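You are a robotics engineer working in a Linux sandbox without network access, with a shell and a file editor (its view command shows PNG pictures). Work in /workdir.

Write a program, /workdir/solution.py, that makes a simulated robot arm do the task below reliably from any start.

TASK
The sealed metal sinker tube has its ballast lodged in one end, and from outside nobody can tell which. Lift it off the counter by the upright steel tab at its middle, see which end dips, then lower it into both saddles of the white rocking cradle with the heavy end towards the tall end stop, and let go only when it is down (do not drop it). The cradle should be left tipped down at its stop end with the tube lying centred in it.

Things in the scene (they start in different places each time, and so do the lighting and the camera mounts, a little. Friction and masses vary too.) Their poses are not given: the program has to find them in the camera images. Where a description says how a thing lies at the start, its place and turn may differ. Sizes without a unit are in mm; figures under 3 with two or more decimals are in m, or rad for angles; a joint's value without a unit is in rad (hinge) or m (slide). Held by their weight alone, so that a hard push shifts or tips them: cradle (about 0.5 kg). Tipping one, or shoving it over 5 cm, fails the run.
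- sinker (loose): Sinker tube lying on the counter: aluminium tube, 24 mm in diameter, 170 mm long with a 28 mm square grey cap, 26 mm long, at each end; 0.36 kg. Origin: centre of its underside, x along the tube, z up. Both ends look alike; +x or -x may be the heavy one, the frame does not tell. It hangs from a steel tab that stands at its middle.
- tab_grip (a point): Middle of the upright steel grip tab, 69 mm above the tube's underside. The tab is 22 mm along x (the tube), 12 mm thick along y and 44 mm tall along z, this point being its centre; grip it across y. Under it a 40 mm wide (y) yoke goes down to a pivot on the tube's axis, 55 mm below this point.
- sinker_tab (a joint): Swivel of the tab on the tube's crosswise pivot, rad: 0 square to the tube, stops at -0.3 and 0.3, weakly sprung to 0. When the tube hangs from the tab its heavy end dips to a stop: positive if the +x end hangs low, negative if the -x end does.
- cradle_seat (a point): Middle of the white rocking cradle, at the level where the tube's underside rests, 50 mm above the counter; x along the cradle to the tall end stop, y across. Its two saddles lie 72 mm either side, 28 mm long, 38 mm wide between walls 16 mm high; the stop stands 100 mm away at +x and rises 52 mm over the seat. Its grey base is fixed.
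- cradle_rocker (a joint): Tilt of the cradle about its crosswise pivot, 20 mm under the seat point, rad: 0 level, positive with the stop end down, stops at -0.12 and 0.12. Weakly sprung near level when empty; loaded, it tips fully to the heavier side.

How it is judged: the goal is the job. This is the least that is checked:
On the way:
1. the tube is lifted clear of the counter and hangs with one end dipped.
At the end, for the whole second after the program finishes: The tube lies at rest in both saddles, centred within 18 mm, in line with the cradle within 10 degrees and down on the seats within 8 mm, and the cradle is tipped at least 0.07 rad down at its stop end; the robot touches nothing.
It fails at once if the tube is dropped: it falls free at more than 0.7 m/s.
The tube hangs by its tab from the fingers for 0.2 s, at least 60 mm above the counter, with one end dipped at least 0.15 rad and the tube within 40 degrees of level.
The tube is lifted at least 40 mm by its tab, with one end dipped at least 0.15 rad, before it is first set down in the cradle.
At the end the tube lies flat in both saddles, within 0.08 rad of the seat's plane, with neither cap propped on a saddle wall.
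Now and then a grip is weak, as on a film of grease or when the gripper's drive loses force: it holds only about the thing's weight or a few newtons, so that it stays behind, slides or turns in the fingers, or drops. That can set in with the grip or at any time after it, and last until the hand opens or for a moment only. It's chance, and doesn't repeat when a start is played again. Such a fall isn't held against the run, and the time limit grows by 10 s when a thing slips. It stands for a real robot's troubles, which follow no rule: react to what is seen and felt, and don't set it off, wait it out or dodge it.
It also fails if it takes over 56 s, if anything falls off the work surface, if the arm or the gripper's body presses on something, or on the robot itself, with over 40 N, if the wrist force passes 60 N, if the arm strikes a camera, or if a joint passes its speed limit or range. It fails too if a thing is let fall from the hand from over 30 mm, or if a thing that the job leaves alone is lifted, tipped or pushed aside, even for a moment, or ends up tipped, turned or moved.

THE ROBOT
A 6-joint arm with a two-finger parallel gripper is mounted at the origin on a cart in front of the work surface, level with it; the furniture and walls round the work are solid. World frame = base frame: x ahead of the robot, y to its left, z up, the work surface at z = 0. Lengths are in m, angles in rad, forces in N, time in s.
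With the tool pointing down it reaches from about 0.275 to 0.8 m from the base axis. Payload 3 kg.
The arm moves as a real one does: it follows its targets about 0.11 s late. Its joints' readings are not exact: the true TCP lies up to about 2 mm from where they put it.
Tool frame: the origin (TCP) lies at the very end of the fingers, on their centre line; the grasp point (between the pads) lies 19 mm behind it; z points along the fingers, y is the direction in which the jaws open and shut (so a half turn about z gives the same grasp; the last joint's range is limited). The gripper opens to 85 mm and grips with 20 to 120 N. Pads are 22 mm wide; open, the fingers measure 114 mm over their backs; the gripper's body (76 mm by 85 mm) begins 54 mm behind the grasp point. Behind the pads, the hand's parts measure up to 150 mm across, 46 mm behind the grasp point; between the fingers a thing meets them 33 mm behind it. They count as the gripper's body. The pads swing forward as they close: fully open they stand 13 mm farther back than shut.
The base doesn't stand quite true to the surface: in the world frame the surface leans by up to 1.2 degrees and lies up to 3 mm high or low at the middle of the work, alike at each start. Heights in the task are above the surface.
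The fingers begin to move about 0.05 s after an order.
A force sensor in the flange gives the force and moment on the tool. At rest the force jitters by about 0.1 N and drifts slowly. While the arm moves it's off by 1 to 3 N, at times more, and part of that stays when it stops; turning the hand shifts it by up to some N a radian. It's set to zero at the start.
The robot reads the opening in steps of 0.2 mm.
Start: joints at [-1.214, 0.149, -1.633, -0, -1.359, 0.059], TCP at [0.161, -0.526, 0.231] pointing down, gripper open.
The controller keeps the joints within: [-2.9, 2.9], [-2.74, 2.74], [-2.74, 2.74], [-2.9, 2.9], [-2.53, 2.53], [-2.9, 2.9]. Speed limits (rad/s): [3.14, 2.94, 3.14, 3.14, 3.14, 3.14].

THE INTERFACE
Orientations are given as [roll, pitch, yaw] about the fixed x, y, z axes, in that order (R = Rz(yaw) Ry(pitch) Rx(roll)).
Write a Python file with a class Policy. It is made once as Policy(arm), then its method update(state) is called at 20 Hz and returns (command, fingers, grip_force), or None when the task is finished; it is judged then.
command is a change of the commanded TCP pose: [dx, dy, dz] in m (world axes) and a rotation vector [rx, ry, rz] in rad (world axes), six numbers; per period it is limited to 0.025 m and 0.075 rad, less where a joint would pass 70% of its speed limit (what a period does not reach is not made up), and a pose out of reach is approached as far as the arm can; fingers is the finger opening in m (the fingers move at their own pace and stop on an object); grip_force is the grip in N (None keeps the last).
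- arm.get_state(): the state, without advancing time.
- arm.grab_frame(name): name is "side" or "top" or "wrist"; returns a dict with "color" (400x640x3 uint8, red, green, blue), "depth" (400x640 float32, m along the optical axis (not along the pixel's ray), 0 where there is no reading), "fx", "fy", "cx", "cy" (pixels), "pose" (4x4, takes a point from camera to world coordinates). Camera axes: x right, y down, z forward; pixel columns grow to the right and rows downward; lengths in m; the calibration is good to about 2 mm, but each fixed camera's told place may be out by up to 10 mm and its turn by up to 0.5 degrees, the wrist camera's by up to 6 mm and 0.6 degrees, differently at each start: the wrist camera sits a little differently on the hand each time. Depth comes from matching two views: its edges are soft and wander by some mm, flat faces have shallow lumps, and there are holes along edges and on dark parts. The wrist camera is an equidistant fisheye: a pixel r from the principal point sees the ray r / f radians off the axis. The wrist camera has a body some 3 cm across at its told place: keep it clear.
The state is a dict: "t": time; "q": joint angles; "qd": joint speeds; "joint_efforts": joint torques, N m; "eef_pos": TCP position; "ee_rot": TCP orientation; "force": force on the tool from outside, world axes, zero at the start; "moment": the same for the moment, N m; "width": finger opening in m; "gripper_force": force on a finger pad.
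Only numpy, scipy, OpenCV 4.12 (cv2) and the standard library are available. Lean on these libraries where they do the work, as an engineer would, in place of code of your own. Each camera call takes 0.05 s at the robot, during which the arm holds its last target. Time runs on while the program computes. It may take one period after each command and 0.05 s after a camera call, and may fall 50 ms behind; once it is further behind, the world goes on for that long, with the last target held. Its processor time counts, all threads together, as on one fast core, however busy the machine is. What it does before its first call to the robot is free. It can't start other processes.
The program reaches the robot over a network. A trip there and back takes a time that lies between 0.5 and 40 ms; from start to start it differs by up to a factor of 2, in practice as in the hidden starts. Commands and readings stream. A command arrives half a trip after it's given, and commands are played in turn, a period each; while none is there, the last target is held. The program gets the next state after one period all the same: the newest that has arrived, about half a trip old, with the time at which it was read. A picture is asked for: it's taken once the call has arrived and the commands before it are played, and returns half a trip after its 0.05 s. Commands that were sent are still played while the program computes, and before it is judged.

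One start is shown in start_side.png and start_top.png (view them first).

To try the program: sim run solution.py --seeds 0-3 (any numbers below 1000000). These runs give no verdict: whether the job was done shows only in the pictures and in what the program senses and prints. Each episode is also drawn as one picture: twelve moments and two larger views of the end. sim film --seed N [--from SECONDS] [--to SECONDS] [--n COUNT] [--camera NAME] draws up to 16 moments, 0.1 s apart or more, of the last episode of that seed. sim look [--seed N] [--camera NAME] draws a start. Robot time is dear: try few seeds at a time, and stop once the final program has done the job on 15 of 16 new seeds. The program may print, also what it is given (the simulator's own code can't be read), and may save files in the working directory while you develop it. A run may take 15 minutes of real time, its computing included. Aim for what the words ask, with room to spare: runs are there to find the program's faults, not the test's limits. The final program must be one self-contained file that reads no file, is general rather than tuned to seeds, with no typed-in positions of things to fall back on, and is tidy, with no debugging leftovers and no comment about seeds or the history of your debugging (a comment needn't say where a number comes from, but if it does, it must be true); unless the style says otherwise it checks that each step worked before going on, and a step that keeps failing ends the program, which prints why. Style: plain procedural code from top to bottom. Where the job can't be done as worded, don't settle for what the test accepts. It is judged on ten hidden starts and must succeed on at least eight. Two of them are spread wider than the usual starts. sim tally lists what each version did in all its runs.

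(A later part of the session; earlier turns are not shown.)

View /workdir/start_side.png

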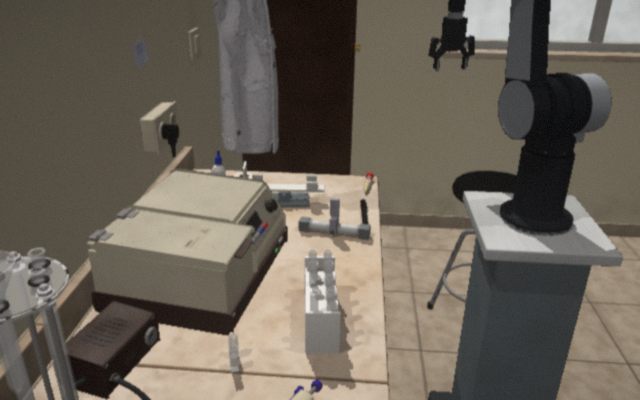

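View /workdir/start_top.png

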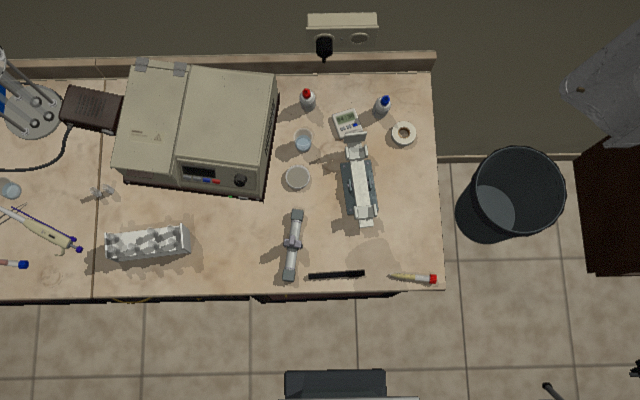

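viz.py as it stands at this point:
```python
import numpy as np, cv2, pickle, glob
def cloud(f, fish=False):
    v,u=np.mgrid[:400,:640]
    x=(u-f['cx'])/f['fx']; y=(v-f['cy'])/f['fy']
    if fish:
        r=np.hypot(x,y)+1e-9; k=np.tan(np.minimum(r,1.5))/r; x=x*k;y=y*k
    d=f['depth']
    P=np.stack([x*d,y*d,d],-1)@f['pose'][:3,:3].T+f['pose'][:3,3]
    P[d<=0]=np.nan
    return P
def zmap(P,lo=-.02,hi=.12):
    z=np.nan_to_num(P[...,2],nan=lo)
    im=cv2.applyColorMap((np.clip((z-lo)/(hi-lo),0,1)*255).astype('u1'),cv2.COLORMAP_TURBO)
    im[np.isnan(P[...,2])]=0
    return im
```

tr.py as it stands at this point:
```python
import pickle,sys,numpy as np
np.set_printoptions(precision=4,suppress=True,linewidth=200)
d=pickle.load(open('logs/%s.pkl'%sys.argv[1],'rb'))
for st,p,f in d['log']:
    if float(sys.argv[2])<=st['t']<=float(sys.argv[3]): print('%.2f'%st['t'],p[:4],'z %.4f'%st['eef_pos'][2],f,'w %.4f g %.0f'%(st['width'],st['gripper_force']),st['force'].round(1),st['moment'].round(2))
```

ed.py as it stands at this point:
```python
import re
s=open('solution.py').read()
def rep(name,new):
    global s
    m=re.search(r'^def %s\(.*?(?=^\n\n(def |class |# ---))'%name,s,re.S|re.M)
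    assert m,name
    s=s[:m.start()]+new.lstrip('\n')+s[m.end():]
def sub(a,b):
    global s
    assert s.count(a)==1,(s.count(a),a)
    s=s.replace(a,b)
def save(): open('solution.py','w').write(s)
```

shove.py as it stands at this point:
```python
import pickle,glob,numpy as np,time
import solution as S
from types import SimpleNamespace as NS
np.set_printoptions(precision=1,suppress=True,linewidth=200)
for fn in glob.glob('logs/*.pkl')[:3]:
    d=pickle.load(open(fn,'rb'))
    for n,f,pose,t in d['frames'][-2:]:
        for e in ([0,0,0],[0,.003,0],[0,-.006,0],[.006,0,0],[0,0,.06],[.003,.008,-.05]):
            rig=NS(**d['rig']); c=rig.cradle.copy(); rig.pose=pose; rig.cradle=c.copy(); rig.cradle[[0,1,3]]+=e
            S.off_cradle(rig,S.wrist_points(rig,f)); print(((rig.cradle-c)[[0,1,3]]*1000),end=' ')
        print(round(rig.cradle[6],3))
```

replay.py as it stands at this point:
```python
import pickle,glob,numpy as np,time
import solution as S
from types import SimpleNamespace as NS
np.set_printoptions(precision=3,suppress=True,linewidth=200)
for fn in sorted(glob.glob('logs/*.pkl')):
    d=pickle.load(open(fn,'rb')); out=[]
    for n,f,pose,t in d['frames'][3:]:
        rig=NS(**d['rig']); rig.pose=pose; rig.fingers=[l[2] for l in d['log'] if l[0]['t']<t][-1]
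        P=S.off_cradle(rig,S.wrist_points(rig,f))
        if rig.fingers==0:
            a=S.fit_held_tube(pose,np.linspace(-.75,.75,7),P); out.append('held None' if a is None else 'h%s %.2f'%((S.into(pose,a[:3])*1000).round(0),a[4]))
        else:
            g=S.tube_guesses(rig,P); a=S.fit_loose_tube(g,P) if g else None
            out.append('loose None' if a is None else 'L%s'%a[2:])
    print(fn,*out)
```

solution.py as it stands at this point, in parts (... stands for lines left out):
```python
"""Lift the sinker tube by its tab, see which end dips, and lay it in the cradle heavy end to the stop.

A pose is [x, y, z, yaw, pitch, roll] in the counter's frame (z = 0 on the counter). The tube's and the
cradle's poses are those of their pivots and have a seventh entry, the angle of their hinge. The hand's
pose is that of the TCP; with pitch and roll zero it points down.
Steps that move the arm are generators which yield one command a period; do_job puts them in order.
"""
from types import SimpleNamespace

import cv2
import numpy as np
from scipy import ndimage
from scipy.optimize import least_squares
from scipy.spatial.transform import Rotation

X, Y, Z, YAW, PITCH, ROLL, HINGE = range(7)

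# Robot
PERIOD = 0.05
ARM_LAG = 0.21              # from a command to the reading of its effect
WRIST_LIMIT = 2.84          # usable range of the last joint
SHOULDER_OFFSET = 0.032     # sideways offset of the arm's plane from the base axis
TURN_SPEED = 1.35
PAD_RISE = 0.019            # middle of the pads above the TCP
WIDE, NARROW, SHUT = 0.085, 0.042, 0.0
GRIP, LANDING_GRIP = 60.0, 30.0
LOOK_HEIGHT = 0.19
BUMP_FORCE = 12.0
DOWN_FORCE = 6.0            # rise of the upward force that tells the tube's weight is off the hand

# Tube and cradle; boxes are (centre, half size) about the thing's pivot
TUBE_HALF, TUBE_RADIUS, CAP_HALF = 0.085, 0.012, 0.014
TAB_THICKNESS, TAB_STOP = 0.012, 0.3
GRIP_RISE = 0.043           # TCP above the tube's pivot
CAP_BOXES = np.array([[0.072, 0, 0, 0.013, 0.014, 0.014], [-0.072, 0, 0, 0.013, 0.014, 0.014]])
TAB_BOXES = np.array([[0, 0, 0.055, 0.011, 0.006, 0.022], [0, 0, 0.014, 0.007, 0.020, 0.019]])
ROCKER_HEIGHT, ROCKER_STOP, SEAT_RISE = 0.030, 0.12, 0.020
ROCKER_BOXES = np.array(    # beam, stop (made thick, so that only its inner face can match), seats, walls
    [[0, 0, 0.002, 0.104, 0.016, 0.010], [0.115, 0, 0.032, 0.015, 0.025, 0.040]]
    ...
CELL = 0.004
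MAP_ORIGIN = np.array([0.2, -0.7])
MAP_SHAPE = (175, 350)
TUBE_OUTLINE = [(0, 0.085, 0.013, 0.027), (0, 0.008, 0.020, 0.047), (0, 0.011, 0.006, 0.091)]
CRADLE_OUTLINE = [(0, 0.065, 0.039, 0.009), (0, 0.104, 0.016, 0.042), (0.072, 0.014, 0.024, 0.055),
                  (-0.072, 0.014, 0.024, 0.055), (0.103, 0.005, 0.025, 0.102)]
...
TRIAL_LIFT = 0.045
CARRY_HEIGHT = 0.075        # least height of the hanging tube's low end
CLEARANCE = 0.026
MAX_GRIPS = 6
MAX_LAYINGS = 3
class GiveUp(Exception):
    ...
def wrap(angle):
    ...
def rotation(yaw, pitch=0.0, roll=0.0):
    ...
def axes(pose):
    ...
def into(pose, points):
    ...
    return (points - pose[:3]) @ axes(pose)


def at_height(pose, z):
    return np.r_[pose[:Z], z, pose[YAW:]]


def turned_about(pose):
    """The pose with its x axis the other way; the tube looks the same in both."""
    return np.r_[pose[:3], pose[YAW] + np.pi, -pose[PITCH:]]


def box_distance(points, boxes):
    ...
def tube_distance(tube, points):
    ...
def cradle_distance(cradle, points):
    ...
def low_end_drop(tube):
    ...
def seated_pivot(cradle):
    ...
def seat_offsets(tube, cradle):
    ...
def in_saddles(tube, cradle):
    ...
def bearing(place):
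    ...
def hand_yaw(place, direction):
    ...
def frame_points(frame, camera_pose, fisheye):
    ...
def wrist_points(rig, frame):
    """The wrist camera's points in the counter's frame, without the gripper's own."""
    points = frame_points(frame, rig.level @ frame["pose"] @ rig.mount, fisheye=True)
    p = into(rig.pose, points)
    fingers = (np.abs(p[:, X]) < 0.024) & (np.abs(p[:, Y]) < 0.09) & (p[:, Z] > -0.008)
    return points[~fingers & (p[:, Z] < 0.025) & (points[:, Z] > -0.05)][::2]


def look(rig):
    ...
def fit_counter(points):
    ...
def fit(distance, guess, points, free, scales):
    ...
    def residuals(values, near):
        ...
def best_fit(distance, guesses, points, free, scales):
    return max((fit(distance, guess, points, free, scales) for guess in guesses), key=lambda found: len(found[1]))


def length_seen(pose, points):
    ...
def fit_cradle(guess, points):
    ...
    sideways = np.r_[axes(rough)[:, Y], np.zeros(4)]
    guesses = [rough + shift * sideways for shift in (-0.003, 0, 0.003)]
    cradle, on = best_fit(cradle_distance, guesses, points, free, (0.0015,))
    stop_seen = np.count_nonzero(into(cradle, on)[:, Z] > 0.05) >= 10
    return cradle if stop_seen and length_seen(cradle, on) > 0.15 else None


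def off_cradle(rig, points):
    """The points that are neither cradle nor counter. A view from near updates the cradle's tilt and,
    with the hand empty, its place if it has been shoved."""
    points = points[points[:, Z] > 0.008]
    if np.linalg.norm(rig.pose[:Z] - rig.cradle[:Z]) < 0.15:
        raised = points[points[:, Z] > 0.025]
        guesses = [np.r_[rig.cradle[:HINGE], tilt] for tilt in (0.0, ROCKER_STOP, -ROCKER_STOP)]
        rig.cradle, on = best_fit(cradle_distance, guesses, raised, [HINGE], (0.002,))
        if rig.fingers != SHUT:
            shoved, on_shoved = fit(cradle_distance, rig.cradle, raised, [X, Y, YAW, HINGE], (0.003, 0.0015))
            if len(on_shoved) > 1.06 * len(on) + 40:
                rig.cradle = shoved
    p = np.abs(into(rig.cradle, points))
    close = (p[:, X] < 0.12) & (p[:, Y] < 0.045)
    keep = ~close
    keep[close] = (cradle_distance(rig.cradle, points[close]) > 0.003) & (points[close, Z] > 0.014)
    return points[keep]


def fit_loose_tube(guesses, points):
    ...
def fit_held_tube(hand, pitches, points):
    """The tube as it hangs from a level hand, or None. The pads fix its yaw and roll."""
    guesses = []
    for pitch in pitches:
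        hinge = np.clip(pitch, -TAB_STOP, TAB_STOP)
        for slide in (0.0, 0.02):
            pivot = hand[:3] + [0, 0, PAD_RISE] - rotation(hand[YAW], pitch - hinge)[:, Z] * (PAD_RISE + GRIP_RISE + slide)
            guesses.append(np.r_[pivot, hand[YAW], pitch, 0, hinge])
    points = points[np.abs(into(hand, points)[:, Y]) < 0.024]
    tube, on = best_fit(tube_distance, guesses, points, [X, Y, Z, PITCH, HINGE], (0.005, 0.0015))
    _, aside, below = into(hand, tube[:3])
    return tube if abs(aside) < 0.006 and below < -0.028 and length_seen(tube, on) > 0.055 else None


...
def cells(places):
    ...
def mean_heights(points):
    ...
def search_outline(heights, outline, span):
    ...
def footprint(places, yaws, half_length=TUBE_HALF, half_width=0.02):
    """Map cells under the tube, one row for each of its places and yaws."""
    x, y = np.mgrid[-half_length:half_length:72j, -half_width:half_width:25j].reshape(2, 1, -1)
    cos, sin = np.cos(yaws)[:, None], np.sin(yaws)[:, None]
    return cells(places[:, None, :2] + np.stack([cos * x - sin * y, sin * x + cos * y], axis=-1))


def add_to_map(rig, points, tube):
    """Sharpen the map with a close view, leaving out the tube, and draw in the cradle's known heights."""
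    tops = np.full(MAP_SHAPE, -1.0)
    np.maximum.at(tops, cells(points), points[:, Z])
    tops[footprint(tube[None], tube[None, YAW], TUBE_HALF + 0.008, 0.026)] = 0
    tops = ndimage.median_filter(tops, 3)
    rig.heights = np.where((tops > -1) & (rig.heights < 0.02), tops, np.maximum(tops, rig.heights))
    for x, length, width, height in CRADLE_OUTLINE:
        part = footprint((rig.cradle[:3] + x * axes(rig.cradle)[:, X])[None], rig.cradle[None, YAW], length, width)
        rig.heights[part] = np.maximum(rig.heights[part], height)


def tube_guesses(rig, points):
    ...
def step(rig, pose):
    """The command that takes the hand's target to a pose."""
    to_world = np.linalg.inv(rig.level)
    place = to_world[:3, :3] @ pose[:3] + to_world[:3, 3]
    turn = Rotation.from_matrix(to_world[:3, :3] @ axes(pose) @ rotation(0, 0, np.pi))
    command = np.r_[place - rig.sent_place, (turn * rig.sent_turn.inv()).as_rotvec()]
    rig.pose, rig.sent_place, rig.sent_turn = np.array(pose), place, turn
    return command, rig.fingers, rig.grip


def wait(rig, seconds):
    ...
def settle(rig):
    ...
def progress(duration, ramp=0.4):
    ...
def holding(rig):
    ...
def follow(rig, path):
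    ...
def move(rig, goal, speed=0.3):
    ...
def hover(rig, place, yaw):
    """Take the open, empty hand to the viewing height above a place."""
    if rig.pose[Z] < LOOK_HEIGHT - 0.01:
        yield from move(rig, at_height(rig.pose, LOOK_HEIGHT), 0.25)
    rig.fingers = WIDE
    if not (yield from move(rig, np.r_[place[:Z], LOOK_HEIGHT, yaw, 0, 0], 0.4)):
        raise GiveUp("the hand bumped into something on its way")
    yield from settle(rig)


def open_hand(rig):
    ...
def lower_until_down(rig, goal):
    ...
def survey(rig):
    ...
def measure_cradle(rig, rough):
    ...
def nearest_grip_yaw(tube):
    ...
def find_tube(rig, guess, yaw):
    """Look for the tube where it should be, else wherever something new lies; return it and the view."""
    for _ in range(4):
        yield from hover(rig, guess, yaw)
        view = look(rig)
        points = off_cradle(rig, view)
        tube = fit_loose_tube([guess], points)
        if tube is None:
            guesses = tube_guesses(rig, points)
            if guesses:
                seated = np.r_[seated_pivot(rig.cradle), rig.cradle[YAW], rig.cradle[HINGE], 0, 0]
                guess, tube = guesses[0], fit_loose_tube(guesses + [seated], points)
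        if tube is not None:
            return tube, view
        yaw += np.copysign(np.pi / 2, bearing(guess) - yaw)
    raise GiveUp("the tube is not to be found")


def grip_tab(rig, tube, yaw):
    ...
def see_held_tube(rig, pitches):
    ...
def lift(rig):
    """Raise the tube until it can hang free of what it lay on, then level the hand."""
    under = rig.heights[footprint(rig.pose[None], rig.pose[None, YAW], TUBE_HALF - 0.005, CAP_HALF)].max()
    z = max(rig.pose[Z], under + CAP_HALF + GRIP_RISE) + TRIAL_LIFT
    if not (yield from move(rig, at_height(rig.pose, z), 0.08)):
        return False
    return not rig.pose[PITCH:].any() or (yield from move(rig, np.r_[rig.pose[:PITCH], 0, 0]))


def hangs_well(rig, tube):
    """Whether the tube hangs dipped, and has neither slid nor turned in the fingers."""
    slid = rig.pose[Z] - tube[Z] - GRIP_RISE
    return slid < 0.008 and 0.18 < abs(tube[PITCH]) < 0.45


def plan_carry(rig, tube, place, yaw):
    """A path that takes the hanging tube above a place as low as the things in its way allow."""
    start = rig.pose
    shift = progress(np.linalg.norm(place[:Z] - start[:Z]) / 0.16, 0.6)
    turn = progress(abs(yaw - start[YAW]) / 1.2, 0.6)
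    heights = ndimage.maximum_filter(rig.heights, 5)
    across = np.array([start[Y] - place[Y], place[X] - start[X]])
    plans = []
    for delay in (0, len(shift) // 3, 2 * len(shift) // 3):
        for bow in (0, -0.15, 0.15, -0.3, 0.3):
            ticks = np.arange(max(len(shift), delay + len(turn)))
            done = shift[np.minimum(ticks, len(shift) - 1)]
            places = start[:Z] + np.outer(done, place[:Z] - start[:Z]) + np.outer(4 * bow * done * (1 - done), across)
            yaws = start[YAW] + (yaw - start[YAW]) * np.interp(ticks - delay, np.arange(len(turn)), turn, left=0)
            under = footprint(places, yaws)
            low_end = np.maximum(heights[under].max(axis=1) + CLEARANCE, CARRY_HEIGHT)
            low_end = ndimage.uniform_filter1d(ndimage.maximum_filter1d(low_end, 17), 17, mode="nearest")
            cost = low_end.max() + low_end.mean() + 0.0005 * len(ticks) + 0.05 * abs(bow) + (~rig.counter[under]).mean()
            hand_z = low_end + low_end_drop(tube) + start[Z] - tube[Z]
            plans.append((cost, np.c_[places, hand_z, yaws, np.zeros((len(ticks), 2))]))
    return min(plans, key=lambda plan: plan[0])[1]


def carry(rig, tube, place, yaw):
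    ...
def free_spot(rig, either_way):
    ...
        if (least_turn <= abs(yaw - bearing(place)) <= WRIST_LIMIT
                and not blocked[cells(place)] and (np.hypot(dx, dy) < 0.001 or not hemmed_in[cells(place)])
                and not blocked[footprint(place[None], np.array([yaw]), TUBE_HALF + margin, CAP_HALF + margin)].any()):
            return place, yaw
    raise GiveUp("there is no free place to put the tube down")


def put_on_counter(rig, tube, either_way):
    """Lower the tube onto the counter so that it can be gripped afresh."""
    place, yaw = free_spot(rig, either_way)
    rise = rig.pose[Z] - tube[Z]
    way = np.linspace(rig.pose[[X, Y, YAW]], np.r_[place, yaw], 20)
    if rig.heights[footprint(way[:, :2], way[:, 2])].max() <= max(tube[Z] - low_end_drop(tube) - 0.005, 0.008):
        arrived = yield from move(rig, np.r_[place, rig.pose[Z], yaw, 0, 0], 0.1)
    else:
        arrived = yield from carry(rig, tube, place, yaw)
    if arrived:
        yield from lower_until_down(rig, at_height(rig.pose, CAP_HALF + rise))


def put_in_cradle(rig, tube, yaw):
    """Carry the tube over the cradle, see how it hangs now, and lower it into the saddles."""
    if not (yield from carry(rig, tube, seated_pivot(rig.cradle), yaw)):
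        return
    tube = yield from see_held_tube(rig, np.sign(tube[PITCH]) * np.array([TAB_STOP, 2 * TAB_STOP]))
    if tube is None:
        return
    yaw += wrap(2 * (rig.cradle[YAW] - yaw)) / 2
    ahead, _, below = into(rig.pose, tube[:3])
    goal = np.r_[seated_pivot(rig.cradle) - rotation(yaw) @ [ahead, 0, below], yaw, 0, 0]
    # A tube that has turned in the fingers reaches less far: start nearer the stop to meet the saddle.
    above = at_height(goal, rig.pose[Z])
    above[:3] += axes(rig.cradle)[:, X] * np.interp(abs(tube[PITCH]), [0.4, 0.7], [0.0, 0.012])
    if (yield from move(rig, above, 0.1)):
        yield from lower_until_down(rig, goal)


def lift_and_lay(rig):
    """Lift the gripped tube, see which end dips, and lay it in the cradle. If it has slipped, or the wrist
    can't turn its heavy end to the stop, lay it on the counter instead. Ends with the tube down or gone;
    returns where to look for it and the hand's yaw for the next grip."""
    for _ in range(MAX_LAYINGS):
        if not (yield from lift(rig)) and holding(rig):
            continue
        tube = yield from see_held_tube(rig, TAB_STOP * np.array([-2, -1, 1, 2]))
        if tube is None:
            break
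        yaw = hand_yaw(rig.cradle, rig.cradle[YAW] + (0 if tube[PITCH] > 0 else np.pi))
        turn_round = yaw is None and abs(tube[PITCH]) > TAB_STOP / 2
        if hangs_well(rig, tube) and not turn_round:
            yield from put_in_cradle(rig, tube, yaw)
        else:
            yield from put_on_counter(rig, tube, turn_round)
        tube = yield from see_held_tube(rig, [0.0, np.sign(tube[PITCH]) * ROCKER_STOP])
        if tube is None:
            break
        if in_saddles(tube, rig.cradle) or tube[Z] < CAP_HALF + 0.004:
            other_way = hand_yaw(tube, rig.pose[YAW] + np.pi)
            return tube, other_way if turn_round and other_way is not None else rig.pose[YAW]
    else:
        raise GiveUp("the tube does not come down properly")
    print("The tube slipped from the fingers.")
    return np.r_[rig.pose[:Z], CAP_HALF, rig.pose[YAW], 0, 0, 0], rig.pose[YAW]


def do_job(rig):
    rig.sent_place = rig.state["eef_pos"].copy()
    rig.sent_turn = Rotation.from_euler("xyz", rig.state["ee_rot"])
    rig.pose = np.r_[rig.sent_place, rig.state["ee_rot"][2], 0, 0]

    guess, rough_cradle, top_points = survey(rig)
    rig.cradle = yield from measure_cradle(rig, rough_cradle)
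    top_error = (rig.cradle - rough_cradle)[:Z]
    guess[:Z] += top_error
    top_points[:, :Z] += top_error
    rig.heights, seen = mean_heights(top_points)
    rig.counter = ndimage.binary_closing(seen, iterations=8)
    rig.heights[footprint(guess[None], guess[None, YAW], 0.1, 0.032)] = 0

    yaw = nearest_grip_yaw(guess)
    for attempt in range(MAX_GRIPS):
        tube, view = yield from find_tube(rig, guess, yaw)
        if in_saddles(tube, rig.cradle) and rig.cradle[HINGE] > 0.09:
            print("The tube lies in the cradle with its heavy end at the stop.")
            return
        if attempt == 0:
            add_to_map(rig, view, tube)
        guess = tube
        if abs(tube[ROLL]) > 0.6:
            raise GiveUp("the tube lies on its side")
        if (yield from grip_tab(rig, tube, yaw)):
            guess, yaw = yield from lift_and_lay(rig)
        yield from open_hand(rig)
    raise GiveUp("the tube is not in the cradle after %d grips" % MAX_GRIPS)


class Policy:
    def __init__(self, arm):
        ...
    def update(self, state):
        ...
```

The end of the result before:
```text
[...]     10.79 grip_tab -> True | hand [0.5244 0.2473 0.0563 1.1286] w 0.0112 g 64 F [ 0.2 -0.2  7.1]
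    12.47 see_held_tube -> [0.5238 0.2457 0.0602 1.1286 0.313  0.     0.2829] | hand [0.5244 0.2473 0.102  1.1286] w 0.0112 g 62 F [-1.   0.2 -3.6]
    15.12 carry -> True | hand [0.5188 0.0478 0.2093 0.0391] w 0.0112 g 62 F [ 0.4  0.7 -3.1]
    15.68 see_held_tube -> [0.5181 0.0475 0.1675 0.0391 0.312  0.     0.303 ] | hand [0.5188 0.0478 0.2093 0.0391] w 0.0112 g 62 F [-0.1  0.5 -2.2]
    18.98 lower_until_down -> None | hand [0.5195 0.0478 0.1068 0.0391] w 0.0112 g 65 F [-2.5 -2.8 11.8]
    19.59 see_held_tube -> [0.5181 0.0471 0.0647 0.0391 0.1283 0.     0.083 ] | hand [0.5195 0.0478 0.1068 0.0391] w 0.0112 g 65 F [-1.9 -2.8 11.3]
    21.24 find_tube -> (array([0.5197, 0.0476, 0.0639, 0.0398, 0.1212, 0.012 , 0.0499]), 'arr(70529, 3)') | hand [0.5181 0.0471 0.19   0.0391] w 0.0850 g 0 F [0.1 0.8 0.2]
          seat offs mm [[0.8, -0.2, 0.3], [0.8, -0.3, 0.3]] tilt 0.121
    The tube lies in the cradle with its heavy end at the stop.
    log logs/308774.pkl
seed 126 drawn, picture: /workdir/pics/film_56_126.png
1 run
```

```bash
cd /workdir; sim film --seed 104 --from 10.6 --to 11.4 --n 4 --camera wrist;  python3 - <<'E'
import pickle,numpy as np,cv2
import solution as S
from viz import *
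from types import SimpleNamespace as NS
rows=[]
d=pickle.load(open('logs/276492.pkl','rb')); rig=NS(**d['rig']); _,f,pose,t=d['frames'][3]
P=S.frame_points(f,rig.level@f['pose']@rig.mount,True)
tube=np.array([0.6039,0.1463,0,-.7117,0,0])
def plot(q,zoff):
    im=np.zeros((500,1500,3),'u1')
    for g in range(0,1500,25): im[:,g]=40
    im[::25]=40
    col=cv2.applyColorMap((np.clip((q[:,2]+zoff)/.18,0,1)*255).astype('u1'),cv2.COLORMAP_TURBO)[:,0]
    for (x,y,z),c in zip(q,col):
        if abs(x)<.14 and abs(y)<.099 and 0<z+zoff<.199:
            im[int(250-y*2500),int(375+x*2500)]=c
            if abs(x)<.04: im[int(499-(z+zoff)*2500),int(1125+y*2500)]=c
    return im
rows.append(plot(S.into(tube,P),0))
d=pickle.load(open('logs/290513.pkl','rb')); rig=NS(**d['rig']); _,f2,pose,t=d['frames'][4]
P=S.frame_points(f2,rig.level@f2['pose']@rig.mount,True); rows.append(plot(S.into(pose,P),.1))
rows.append(np.hstack([f['color'][...,::-1],f2['color'][...,::-1],np.zeros((400,220,3),'u1')]))
cv2.imwrite('m.png',np.vstack(rows))
E
python3 tr.py 276492 10.6 11.5
```

View /workdir/m.png

```text
picture: /workdir/pics/part_0_104.png
10.62 [ 0.6039  0.1463  0.1029 -0.7117] z 0.1097 0.042 w 0.0420 g 0 [0.7 0.6 0.1] [-0.    0.02 -0.01]
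10.68 [ 0.6039  0.1463  0.1001 -0.7117] z 0.1095 0.042 w 0.0420 g 0 [0.4 1.1 0.5] [-0.    0.03 -0.02]
10.72 [ 0.6039  0.1463  0.0967 -0.7117] z 0.1092 0.042 w 0.0420 g 0 [0.2 0.9 0.6] [-0.01  0.01 -0.02]
10.78 [ 0.6039  0.1463  0.093  -0.7117] z 0.1081 0.042 w 0.0420 g 0 [-0.   0.6  0.9] [-0.01  0.02 -0.01]
10.82 [ 0.6039  0.1463  0.0891 -0.7117] z 0.1060 0.042 w 0.0420 g 0 [-0.   0.9  0.4] [-0.01  0.01 -0.02]
10.88 [ 0.6039  0.1463  0.0853 -0.7117] z 0.1030 0.042 w 0.0420 g 0 [-0.4  0.   0.8] [0.   0.03 0.  ]
10.93 [ 0.6039  0.1463  0.0814 -0.7117] z 0.0993 0.042 w 0.0420 g 0 [0.  0.7 1.2] [ 0.    0.04 -0.03]
10.97 [ 0.6039  0.1463  0.0776 -0.7117] z 0.0954 0.042 w 0.0420 g 0 [0.7 1.  0.7] [-0.01  0.02 -0.03]
11.03 [ 0.6039  0.1463  0.0737 -0.7117] z 0.0913 0.042 w 0.0420 g 0 [-2.9 -3.6  4.2] [-0.57  0.28 -0.15]
11.07 [ 0.6039  0.1463  0.0776 -0.7117] z 0.0874 0.042 w 0.0420 g 1 [ -9.3 -12.7   9.8] [-1.36  0.68 -0.29]
11.12 [ 0.6039  0.1463  0.0814 -0.7117] z 0.0837 0.042 w 0.0420 g 1 [-12.7 -19.5  13.7] [-2.    1.06 -0.42]
11.18 [ 0.6039  0.1463  0.0853 -0.7117] z 0.0802 0.042 w 0.0420 g 1 [-15.1 -24.7  11.5] [-2.74  1.34 -0.59]
11.22 [ 0.6039  0.1463  0.0891 -0.7117] z 0.0783 0.042 w 0.0420 g 1 [-13.8 -20.6   4.6] [-2.36  1.46 -0.41]
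11.28 [ 0.6039  0.1463  0.093  -0.7117] z 0.0784 0.042 w 0.0420 g 1 [-15.2 -21.1  14.4] [-2.09  1.3  -0.35]
11.32 [ 0.6039  0.1463  0.093  -0.7117] z 0.0783 0.042 w 0.0420 g 1 [-11.3 -19.7   5.4] [-2.2   1.17 -0.43]
11.38 [ 0.6039  0.1463  0.0933 -0.7117] z 0.0790 0.042 w 0.0420 g 0 [-2.9 -3.8 -0.5] [-0.56  0.38 -0.11]
11.43 [ 0.6039  0.1463  0.0947 -0.7117] z 0.0807 0.042 w 0.0420 g 0 [-0.3  0.8 -0.6] [-0.03 -0.   -0.02]
11.47 [ 0.6039  0.1463  0.0982 -0.7117] z 0.0831 0.042 w 0.0420 g 0 [-0.6  1.4 -0.2] [-0.01  0.01 -0.03]
```

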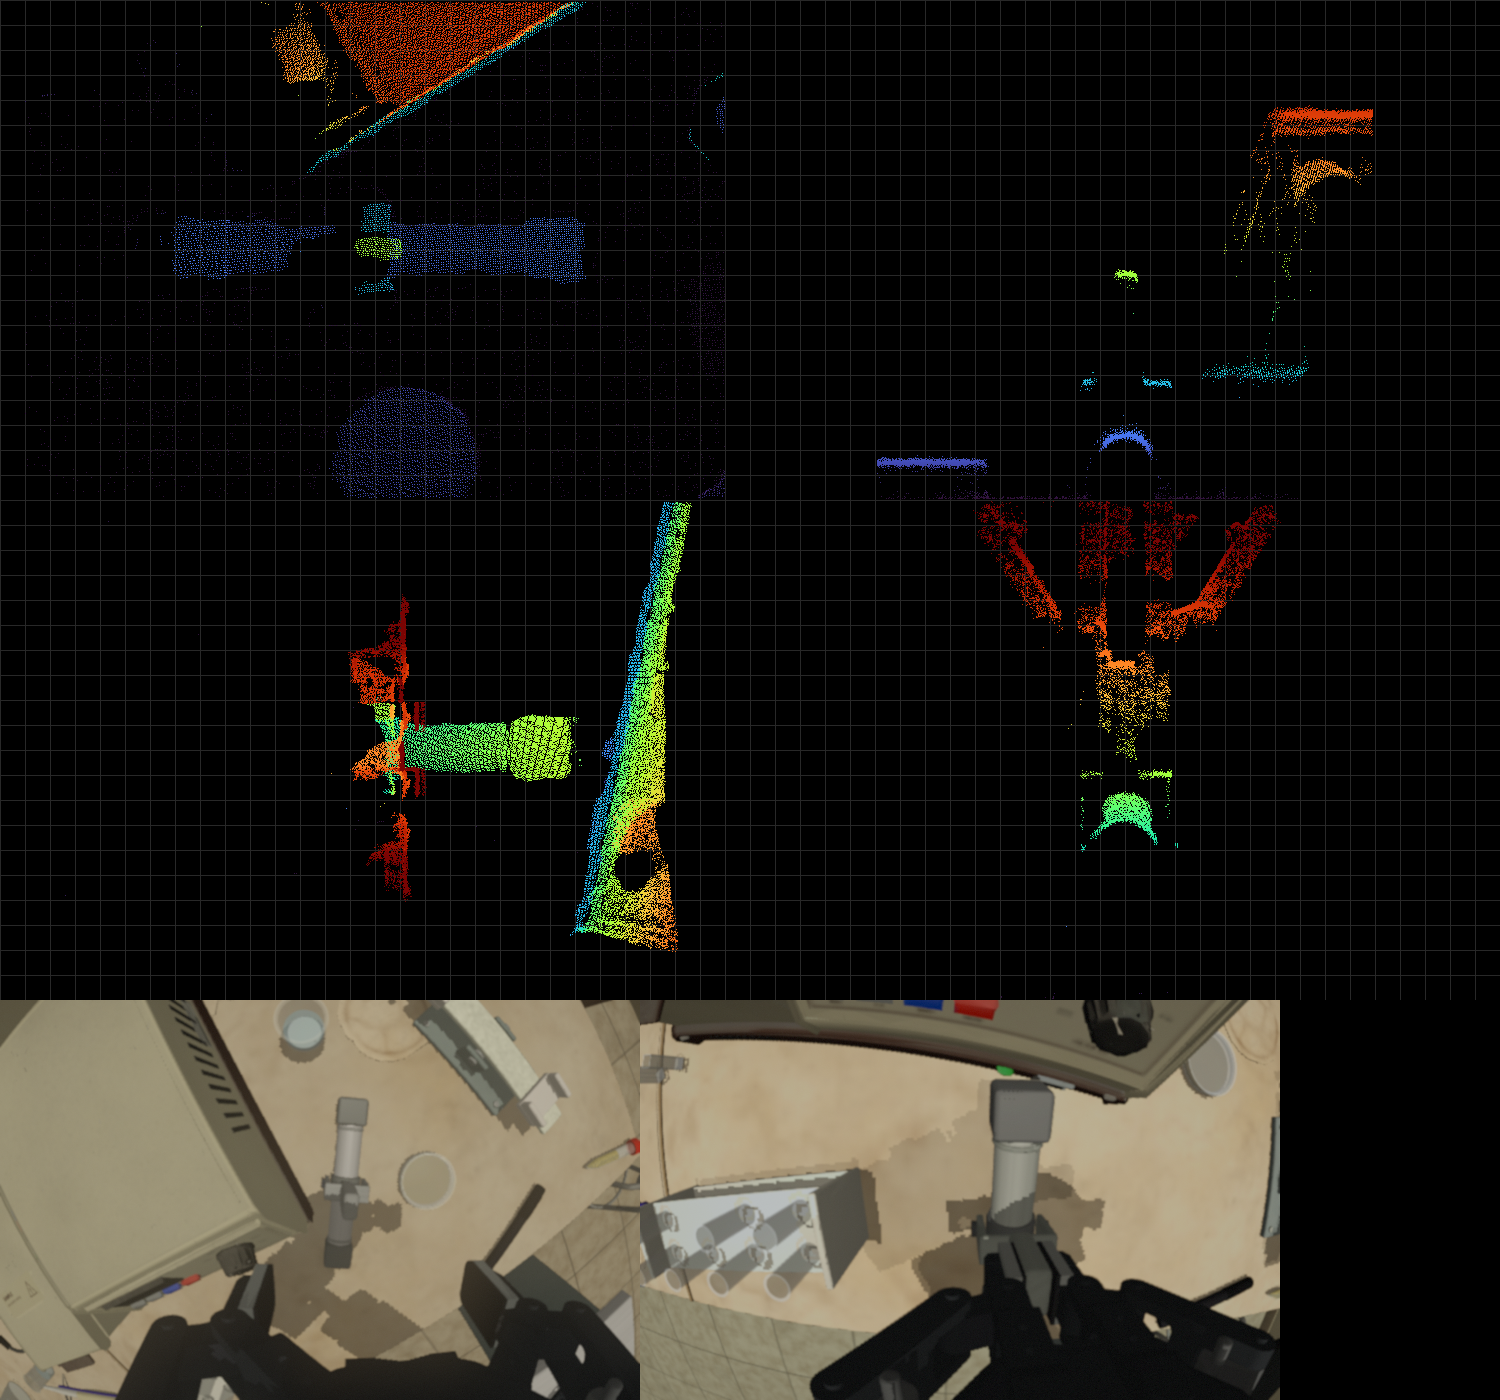

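```bash
cd /workdir; python3 - <<'E'
import ed
from ed import rep,sub
sub('''pose is that of the TCP; with pitch and roll zero it points down.''','''pose is that of the TCP, pointing down at zero pitch and roll; its seventh entry leans the hand from there
about the jaws' axis through the pads, which leaves a gripped tab as it is.''')
sub("X, Y, Z, YAW, PITCH, ROLL, HINGE = range(7)\n","X, Y, Z, YAW, PITCH, ROLL, HINGE = range(7)\nLEAN = HINGE\n")
sub("0.085, 0.042, 0.0","0.085, 0.034, 0.0")
sub('''
# Tube and cradle; boxes''','''HAND_BOXES = np.array([     # (centre, half size) about the TCP: pads, links, knuckles, body, camera
    [0, 0, 0.022, 0.012, 0.031, 0.022], [0, 0, 0.058, 0.014, 0.050, 0.014], [0, 0, 0.095, 0.014, 0.068, 0.023],
    [0, 0, 0.135, 0.038, 0.043, 0.062], [0.068, 0.023, 0.143, 0.02, 0.02, 0.02]])
LEANS = (0.0, 0.2, -0.2, 0.35, -0.35, 0.5, -0.5)

# Tube and cradle; boxes''')
sub('''def turned_about(''','''def tcp_pose(hand):
    """The TCP's own pose, with the hand's lean applied."""
    leaned = axes(hand) @ rotation(0, hand[LEAN])
    return np.r_[hand[:3] + PAD_RISE * (axes(hand) - leaned)[:, Z], Rotation.from_matrix(leaned).as_euler("ZYX")]


def level_hand(rig, place, z, yaw):
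    """A hand pose without pitch or roll that keeps the present lean."""
    return np.r_[place[:Z], z, yaw, 0, 0, rig.pose[LEAN]]


def turned_about(''')
sub("p = into(rig.pose, points)\n    fingers","p = into(tcp_pose(rig.pose), points)\n    fingers")
sub("return points[~fingers & (p[:, Z] < 0.025) & (points[:, Z] > -0.05)][::2]","return points[~fingers & ((p[:, Z] < 0.025) | (p[:, X] > 0.045)) & (points[:, Z] > -0.05)][::2]")
sub('''    return max((fit(distance, guess, points, free, scales) for guess in guesses), key=lambda found: len(found[1]))''',
'''    """Of the fits from several guesses, the one with the most points close to its surface."""
    fits = [fit(distance, guess, points, free, scales) for guess in guesses]
    return max(fits, key=lambda found: np.sum(1 / (1 + (distance(*found) / 0.001) ** 2)))''')
sub('''def off_cradle(rig, points):
    """The points that are neither cradle nor counter. A view from near updates the cradle's tilt and,
    with the hand empty, its place if it has been shoved."""''','''def tube_points(rig, points):
    """The points that belong neither to the cradle nor to anything in the map. A view from near updates
    the cradle's tilt and, with the hand empty, its place if it has been shoved."""''')
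ed.s=ed.s.replace("off_cradle(","tube_points(")
sub("    keep = ~close\n","    keep = points[:, Z] > ndimage.maximum_filter(rig.heights, 3)[cells(points)] + 0.004\n")
sub('''    _, aside, below = into(hand, tube[:3])
    return tube if abs(aside) < 0.006 and below < -0.028 and length_seen(tube, on) > 0.055 else None''',
'''    ahead, aside, below = into(hand, tube[:3])
    in_reach = abs(ahead) < 0.035 and abs(aside) < 0.006 and below < -0.028 and abs(tube[PITCH] - tube[HINGE]) < 0.6
    return tube if in_reach and length_seen(tube, on) > 0.055 else None''')
sub('''def add_to_map(''','''def hand_overlap(rig, hand, margin):
    """How many points of the hand's underside, at a pose, come within a margin of the things in the map."""
    corners = np.mgrid[-1:1:9j, -1:1:19j, -1:0:2j].reshape(3, -1).T
    tcp = tcp_pose(hand)
    points = np.concatenate([box[:3] + corners * (box[3:] + margin) for box in HAND_BOXES]) @ axes(tcp).T + tcp[:3]
    return np.count_nonzero(rig.heights[cells(points)] > points[:, Z])


def add_to_map(''')
sub('''    place = to_world[:3, :3] @ pose[:3] + to_world[:3, 3]
    turn = Rotation.from_matrix(to_world[:3, :3] @ axes(pose) @ rotation(0, 0, np.pi))''','''    tcp = tcp_pose(pose)
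    place = to_world[:3, :3] @ tcp[:3] + to_world[:3, 3]
    turn = Rotation.from_matrix(to_world[:3, :3] @ axes(tcp) @ rotation(0, 0, np.pi))''')
sub("np.r_[place[:Z], LOOK_HEIGHT, yaw, 0, 0], 0.4","np.r_[place[:Z], LOOK_HEIGHT, yaw, 0, 0, 0], 0.4")
rep('grip_tab','''
def grip_pose(rig, tube, yaw):
    """The hand's pose on the tab: the way round nearer to `yaw` if the wrist allows, square to the tab
    unless that is all but upright, and leaning no more than it takes to clear the things around."""
    if np.cos(tube[YAW] - yaw) < 0:
        tube = turned_about(tube)
    if hand_yaw(tube, tube[YAW]) is None:
        tube = turned_about(tube)
    tilt = np.array([tube[PITCH] - tube[HINGE], tube[ROLL]])
    tab = np.r_[tube[:3], hand_yaw(tube, tube[YAW]), tilt - np.clip(tilt, -0.04, 0.04)]
    grips = [np.r_[tab[:3] + axes(tab)[:, Z] * (GRIP_RISE + 0.006 * abs(lean)), tab[YAW:], lean] for lean in LEANS]
    return min(grips, key=lambda grip: (hand_overlap(rig, grip, 0.002), hand_overlap(rig, grip, 0.007)))


def grip_tab(rig, tube, yaw):
    """Close the fingers on the tab; return whether they hold it."""
    grip = grip_pose(rig, tube, yaw)
    above = np.r_[grip[:3] + 0.05 * axes(grip)[:, Z], grip[YAW:]]
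    cramped = hand_overlap(rig, grip, 0.007) > 0
    rig.fingers = NARROW
    if cramped or grip[LEAN] or abs(above[YAW] - rig.pose[YAW]) > 0.15 or np.linalg.norm((above - rig.pose)[:Z]) > 0.02:
        yield from move(rig, at_height(above, rig.pose[Z]))
    if not ((yield from move(rig, above, 0.08 if cramped else 0.2)) and (yield from move(rig, grip, 0.03 if cramped else 0.08))):
        return False
    yield from wait(rig, 0.15)
    rig.fingers = SHUT
    for _ in range(30):
        yield from wait(rig, PERIOD)
        if holding(rig) and rig.state["gripper_force"] > GRIP / 2:
            break
    yield from wait(rig, 0.2)
    return holding(rig)
''')
sub("return not rig.pose[PITCH:].any() or (yield from move(rig, np.r_[rig.pose[:PITCH], 0, 0]))","return not rig.pose[PITCH:LEAN].any() or (yield from move(rig, level_hand(rig, rig.pose, z, rig.pose[YAW])))")
sub("slid < 0.008 and 0.18 <","slid < 0.01 and 0.18 <")
sub("np.c_[places, hand_z, yaws, np.zeros((len(ticks), 2))]","np.c_[places, hand_z, yaws, np.tile(start[PITCH:], (len(ticks), 1))]")
rep('free_spot','''
def free_spot(rig, z, either_way):
    """The nearest hand pose at height z that has the tube on bare counter and the hand clear; if asked,
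    one where the wrist's range lets the tube be gripped either way round."""
    shifts = np.mgrid[-0.24:0.24:25j, -0.24:0.24:25j, -0.8:0.8:9j].reshape(3, -1).T
    shifts = shifts[np.argsort(np.hypot(shifts[:, 0], shifts[:, 1]) + 0.08 * np.abs(shifts[:, 2]))]
    blocked = (rig.heights > 0.008) | ~rig.counter
    least_turn = np.pi - WRIST_LIMIT + 0.04 if either_way else 0.0
    for index, (dx, dy, turn) in enumerate(shifts):
        hand = level_hand(rig, rig.pose[:Z] + [dx, dy], z, rig.pose[YAW] + turn)
        margin = 0.0 if index == 0 else 0.006
        if (least_turn <= abs(hand[YAW] - bearing(hand)) <= WRIST_LIMIT and not blocked[cells(hand)]
                and not blocked[footprint(hand[None], hand[None, YAW], TUBE_HALF + margin, CAP_HALF + margin)].any()
                and hand_overlap(rig, hand, 2 * margin) == 0):
            return hand
    raise GiveUp("there is no free place to put the tube down")
''')
rep('put_on_counter','''
def put_on_counter(rig, tube, either_way):
    """Lower the tube onto the counter so that it can be gripped afresh."""
    goal = free_spot(rig, CAP_HALF + rig.pose[Z] - tube[Z], either_way)
    way = np.linspace(rig.pose, at_height(goal, rig.pose[Z]), 20)
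    low_end = max(tube[Z] - low_end_drop(tube) - 0.005, 0.008)
    if rig.heights[footprint(way, way[:, YAW])].max() <= low_end and not any(hand_overlap(rig, hand, 0.004) for hand in way):
        arrived = yield from move(rig, way[-1], 0.1)
    else:
        arrived = yield from carry(rig, tube, goal, goal[YAW])
    if arrived:
        yield from lower_until_down(rig, goal)
''')
sub('''    goal = np.r_[seated_pivot(rig.cradle) - rotation(yaw) @ [ahead, 0, below], yaw, 0, 0]
''','''    place = seated_pivot(rig.cradle) - rotation(yaw) @ [ahead, 0, below]
    goal = level_hand(rig, place, place[Z], yaw)
''')
sub('rig.state["ee_rot"][2], 0, 0]','rig.state["ee_rot"][2], 0, 0, 0]')
sub("rig.pose - rig.cradle","rig.pose - rig.cradle") if 0 else None
ed.save()
E
cat > chk.py <<'E'
import pickle,glob,numpy as np
import solution as S
from types import SimpleNamespace as NS
np.set_printoptions(precision=3,suppress=True,linewidth=200)
for fn in sorted(glob.glob('logs/*.pkl')):
    d=pickle.load(open(fn,'rb')); out=[]
    for k,(n,f,pose,t) in enumerate(d['frames'][3:9]):
        rig=NS(**d['rig']); rig.pose=pose=np.r_[pose,0][:7]; rig.fingers=[l[2] for l in d['log'] if l[0]['t']<t][-1]
        P=S.tube_points(rig,S.wrist_points(rig,f))
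        if rig.fingers==0:
            a=S.fit_held_tube(pose,.3*np.array([-2,-1,0,1,2]),P); out.append('held None' if a is None else 'h%s %.2f'%((S.into(pose,a[:3])*1000).round(0),a[4]))
        else:
            g=S.tube_guesses(rig,P); a=S.fit_loose_tube(g,P) if g else None
            out.append('loose None' if a is None else 'L%s'%a[2:])
            if k==0:
                gp=S.grip_pose(rig,a,pose[3]); print(gp,[(S.hand_overlap(rig,np.r_[gp[:6],l],.002),S.hand_overlap(rig,np.r_[gp[:6],l],.007)) for l in S.LEANS])
    print(fn,*out)
E
python3 chk.py | sed 's/np.int64//g'; cat solution.py dbg_tail.py > dbg.py;  sim run dbg.py --seeds 104-105 | grep -v -e open_hand -e "printed" -e measure_cr| cut -c1-190
```

```text
[0.522 0.182 0.056 0.507 0.    0.    0.   ] [((0), (0)), ((0), (0)), ((0), (0)), ((0), (0)), ((0), (0)), ((5), (19)), ((0), (0))]
logs/262992.pkl L[ 0.013 -2.634 -0.005 -0.004  0.001] h[ -0.  -0. -43.] 0.32 h[  0.  -1. -44.] 0.31 h[ -1.   0. -44.] 0.12 loose None
[ 0.495 -0.002  0.057  0.931  0.     0.     0.   ] [((0), (0)), ((0), (0)), ((0), (0)), ((0), (0)), ((0), (0)), ((0), (0)), ((0), (0))]
logs/267652.pkl L[ 0.014  0.931  0.003 -0.021  0.017] h[ -1.   0. -43.] 0.31 h[ -2.  -1. -42.] 0.31 h[ -2.  -0. -43.] 0.12 L[ 0.064  2.922 -0.121 -0.016  0.011]
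[ 0.604  0.146  0.059 -0.712  0.     0.     0.5  ] [((42), (62)), ((44), (61)), ((34), (54)), ((37), (55)), ((34), (54)), ((25), (51)), ((30), (54))]
logs/276492.pkl L[ 0.013  2.43  -0.001  0.008 -0.016] L[ 0.013  2.431 -0.002 -0.012 -0.019] L[ 0.013  2.432 -0.001 -0.026  0.038] L[ 0.014  2.427 -0.002  0.006 -0.017] L[ 0.013  2.428 -0.001 -0.02  -0.022] L[ 0.013  2.431 -0.001 -0.004 -0.024]
[0.52  0.258 0.056 0.05  0.    0.    0.   ] [((0), (0)), ((0), (0)), ((0), (0)), ((0), (0)), ((0), (0)), ((45), (76)), ((0), (0))]
logs/290513.pkl L[ 0.013 -3.091 -0.002 -0.017 -0.008] h[ -1.  -0. -43.] -0.30 h[ -1.  -0. -43.] 0.01 L[ 0.013 -3.075 -0.005  0.025 -0.   ] h[  0.   1. -42.] 0.23 h[  1.   0. -42.] 0.23
[0.524 0.247 0.056 1.129 0.    0.    0.   ] [((0), (0)), ((0), (0)), ((0), (0)), ((0), (0)), ((0), (0)), ((0), (0)), ((0), (0))]
logs/308774.pkl L[0.013 1.129 0.    0.019 0.008] h[ -2.  -0. -42.] 0.31 h[ -1.  -0. -42.] 0.31 h[ -1.  -1. -42.] 0.13 L[ 0.064 -3.102 -0.121 -0.015  0.019]
[ 0.549  0.096  0.056 -0.048  0.     0.     0.   ] [((0), (0)), ((0), (0)), ((0), (0)), ((0), (0)), ((0), (0)), ((0), (0)), ((0), (0))]
logs/313858.pkl L[ 0.013  3.094 -0.004 -0.008 -0.007] h[ -0.  -0. -43.] 0.32 h[ -0.  -1. -43.] 0.32 h[ -1.  -0. -44.] 0.12 L[ 0.063  2.597 -0.12  -0.015 -0.005]
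seed 104: ran (41.56 s, 2.86 s of it while the program computed)
  peaks (forces smoothed over 0.04 s; joint_speed as a share of its limit): {'wrist_N': 7.66, 'joint_speed': 0.47}
     9.39 find_tube -> (array([ 0.604 ,  0.1457,  0.0135,  2.4291, -0.0003,  0.0002, -0.0272]), 'arr(85090, 3)') | hand [ 0.6041  0.1463  0.19   -0.6283] w 0.0850 g 0 F [-0.4  0.4 -0. ]
    14.33 grip_tab -> True | hand [ 0.604   0.1457  0.0595 -0.7125] w 0.0110 g 62 F [-1.1  1.1  2.4]
    16.01 see_held_tube -> [ 0.6042  0.1462  0.0575 -0.7125 -0.3052  0.     -0.3176] | hand [ 0.604   0.1457  0.1045 -0.7125] w 0.0110 g 62 F [-0.1  0.8 -4.1]
          in hand [ -0.2   0.4 -47. ] dyaw 0.000 M [-0.0062 -0.7373 -0.023 ]
    16.01 free_spot -> [ 0.604   0.1057  0.061  -0.7125  0.      0.      0.5   ] | hand [ 0.604   0.1457  0.1045 -0.7125] w 0.0110 g 62 F [-0.1  0.8 -4.1]
    17.66 carry -> True | hand [ 0.604   0.1057  0.1609 -0.7125] w 0.0110 g 62 F [-0.2  1.1 -4.3]
    20.81 lower_until_down -> None | hand [ 0.604   0.1057  0.0599 -0.7125] w 0.0110 g 63 F [1.2 1.3 7.4]
    21.36 see_held_tube -> [ 0.6043  0.1055  0.0131 -0.7125  0.0015  0.     -0.0421] | hand [ 0.604   0.1057  0.0599 -0.7125] w 0.0110 g 63 F [0.9 1.3 7.9]
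          in hand [  0.4   0.  -46.8] dyaw 0.000 M [ 0.1125  0.1827 -0.1164]
    25.66 find_tube -> (array([ 0.6028,  0.1066,  0.0136, -0.7075,  0.0022, -0.0157, -0.0037]), 'arr(74617, 3)') | hand [0.6043 0.1055 0.19   2.4291] w 0.0850 g 0 F [-2.5  0.1 -0.3]
    28.21 grip_tab -> True | hand [0.6028 0.1066 0.0566 2.4341] w 0.0112 g 61 F [-2.  -0.2  7.7]
    30.02 see_held_tube -> [0.6037 0.1059 0.059  2.4341 0.3127 0.     0.2932] | hand [0.6028 0.1066 0.1023 2.4341] w 0.0112 g 59 F [-2.3  0.1 -3.7]
          in hand [ -1.1  -0.1 -43.3] dyaw 0.000 M [ 0.0216  0.0873 -0.0008]
    33.32 carry -> True | hand [ 0.6441 -0.053   0.2108  0.1739] w 0.0112 g 59 F [-1.   0.7 -3.4]
    33.94 see_held_tube -> [ 0.6423 -0.0543  0.1677  0.1739  0.3119  0.      0.2803] | hand [ 0.6441 -0.053   0.2108  0.1739] w 0.0112 g 59 F [-1.3  1.2 -4.1]
          in hand [ -2.   -1.  -43.1] dyaw 0.000 M [-0.0075  0.0915 -0.028 ]
    37.39 lower_until_down -> None | hand [ 0.6461 -0.0526  0.107   0.1739] w 0.0112 g 60 F [-1.7  1.3  5.6]
    38.08 see_held_tube -> [ 0.644  -0.0538  0.0636  0.1739  0.1256  0.      0.0667] | hand [ 0.6461 -0.0526  0.107   0.1739] w 0.0112 g 60 F [-1.6  1.6  6.3]
          in hand [ -2.2  -0.8 -43.4] dyaw 0.000 M [ 0.0575  0.27   -0.0162]
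    39.98 find_tube -> (array([ 0.6459, -0.0529,  0.0635,  0.1781,  0.1219, -0.01  ,  0.0398]), 'arr(72879, 3)') | hand [ 0.644  -0.0538  0.19    0.1739] w 0.0850 g 0 F [-0.4  1.6 -0.4]
          seat offs mm [[1.7, 0.0, 0.0], [1.7, -0.6, -0.2]] tilt 0.124
    The tube lies in the cradle with its heavy end at the stop.
    log logs/276492.pkl
seed 105: ran (36.72 s, 2.77 s of it while the program computed)
  peaks (forces smoothed over 0.04 s; joint_speed as a share of its limit): {'wrist_N': 10.62, 'joint_speed': 0.57}
     8.59 find_tube -> (array([ 0.5205,  0.2583,  0.0127,  0.0472,  0.0026, -0.0191,  0.0105]), 'arr(76643, 3)') | hand [0.5194 0.2626 0.19   0.    ] w 0.0850 g 0 F [-2.  -1.  -0.5]
    11.07 grip_tab -> True | hand [0.5205 0.2583 0.0557 0.0472] w 0.0112 g 61 F [-3.3 -0.9  7.2]
    12.82 see_held_tube -> [ 0.5195  0.2578  0.0588  0.0472 -0.3017  0.     -0.312 ] | hand [0.5205 0.2583 0.102  0.0472] w 0.0112 g 59 F [-2.3 -1.8 -4.1]
          in hand [ -1.   -0.4 -43.2] dyaw 0.000 M [ 0.0547 -0.1328 -0.1156]
    12.82 free_spot -> [0.5205 0.2583 0.0572 0.0472 0.     0.     0.    ] | hand [0.5205 0.2583 0.102  0.0472] w 0.0112 g 59 F [-2.3 -1.8 -4.1]
    15.78 lower_until_down -> None | hand [0.5205 0.2583 0.0561 0.0472] w 0.0112 g 61 F [-4.7 -1.7 10.9]
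    16.33 see_held_tube -> [ 0.5187  0.2577  0.013   0.0472  0.0062  0.     -0.0529] | hand [0.5205 0.2583 0.0561 0.0472] w 0.0112 g 61 F [-4.7 -1.8 10.8]
          in hand [ -1.8  -0.5 -43.1] dyaw 0.000 M [-0.0347  0.209  -0.1328]
    20.48 find_tube -> (array([ 0.5212,  0.2586,  0.0127,  0.0609,  0.0044, -0.0202,  0.022 ]), 'arr(74081, 3)') | hand [0.5187 0.2577 0.19   3.1888] w 0.0850 g 0 F [ 2.1 -3.8 -0.1]
    22.96 grip_tab -> True | hand [0.5212 0.2586 0.0557 3.2024] w 0.0112 g 61 F [ 1.2 -2.9  7.1]
    24.68 see_held_tube -> [0.52   0.258  0.0592 3.2024 0.3101 0.     0.3193] | hand [0.5212 0.2586 0.102  3.2024] w 0.0112 g 59 F [ 1.3 -3.9 -3.9]
          in hand [  1.2   0.5 -42.8] dyaw 0.000 M [-0.0645  0.0726  0.1216]
    28.88 carry -> True | hand [ 0.5674 -0.0689  0.2101  0.1437] w 0.0112 g 59 F [-3.1 -1.3 -5. ]
    29.66 see_held_tube -> [ 0.5681 -0.0688  0.1682  0.1437  0.311   0.      0.3118] | hand [ 0.5674 -0.0689  0.2101  0.1437] w 0.0112 g 59 F [-3.2 -1.5 -3.4]
          in hand [  0.7  -0.1 -41.9] dyaw 0.000 M [ 0.0299  0.0392 -0.1214]
    32.96 lower_until_down -> None | hand [ 0.5667 -0.069   0.1069  0.1437] w 0.0112 g 61 F [-4.7 -1.5  8.8]
    33.60 see_held_tube -> [ 0.5672 -0.0689  0.064   0.1437  0.1256  0.      0.0928] | hand [ 0.5667 -0.069   0.1069  0.1437] w 0.0112 g 61 F [-5.1 -1.5  9.2]
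          in hand [  0.4  -0.  -42.9] dyaw 0.000 M [ 0.2366  0.2697 -0.1197]
    35.20 find_tube -> (array([ 0.5685, -0.0685,  0.0636,  0.1543,  0.1206,  0.0059,  0.0505]), 'arr(67345, 3)') | hand [ 0.5672 -0.0689  0.19    0.1437] w 0.0850 g 0 F [-3.6 -1.8 -0.1]
          seat offs mm [[1.0, 1.0, 0.1], [1.0, -0.5, -0.2]] tilt 0.123
    The tube lies in the cradle with its heavy end at the stop.
    log logs/290513.pkl
seed 104 drawn, picture: /workdir/pics/film_58_104.png
seed 105 drawn, picture: /workdir/pics/film_58_105.png
2 run
```

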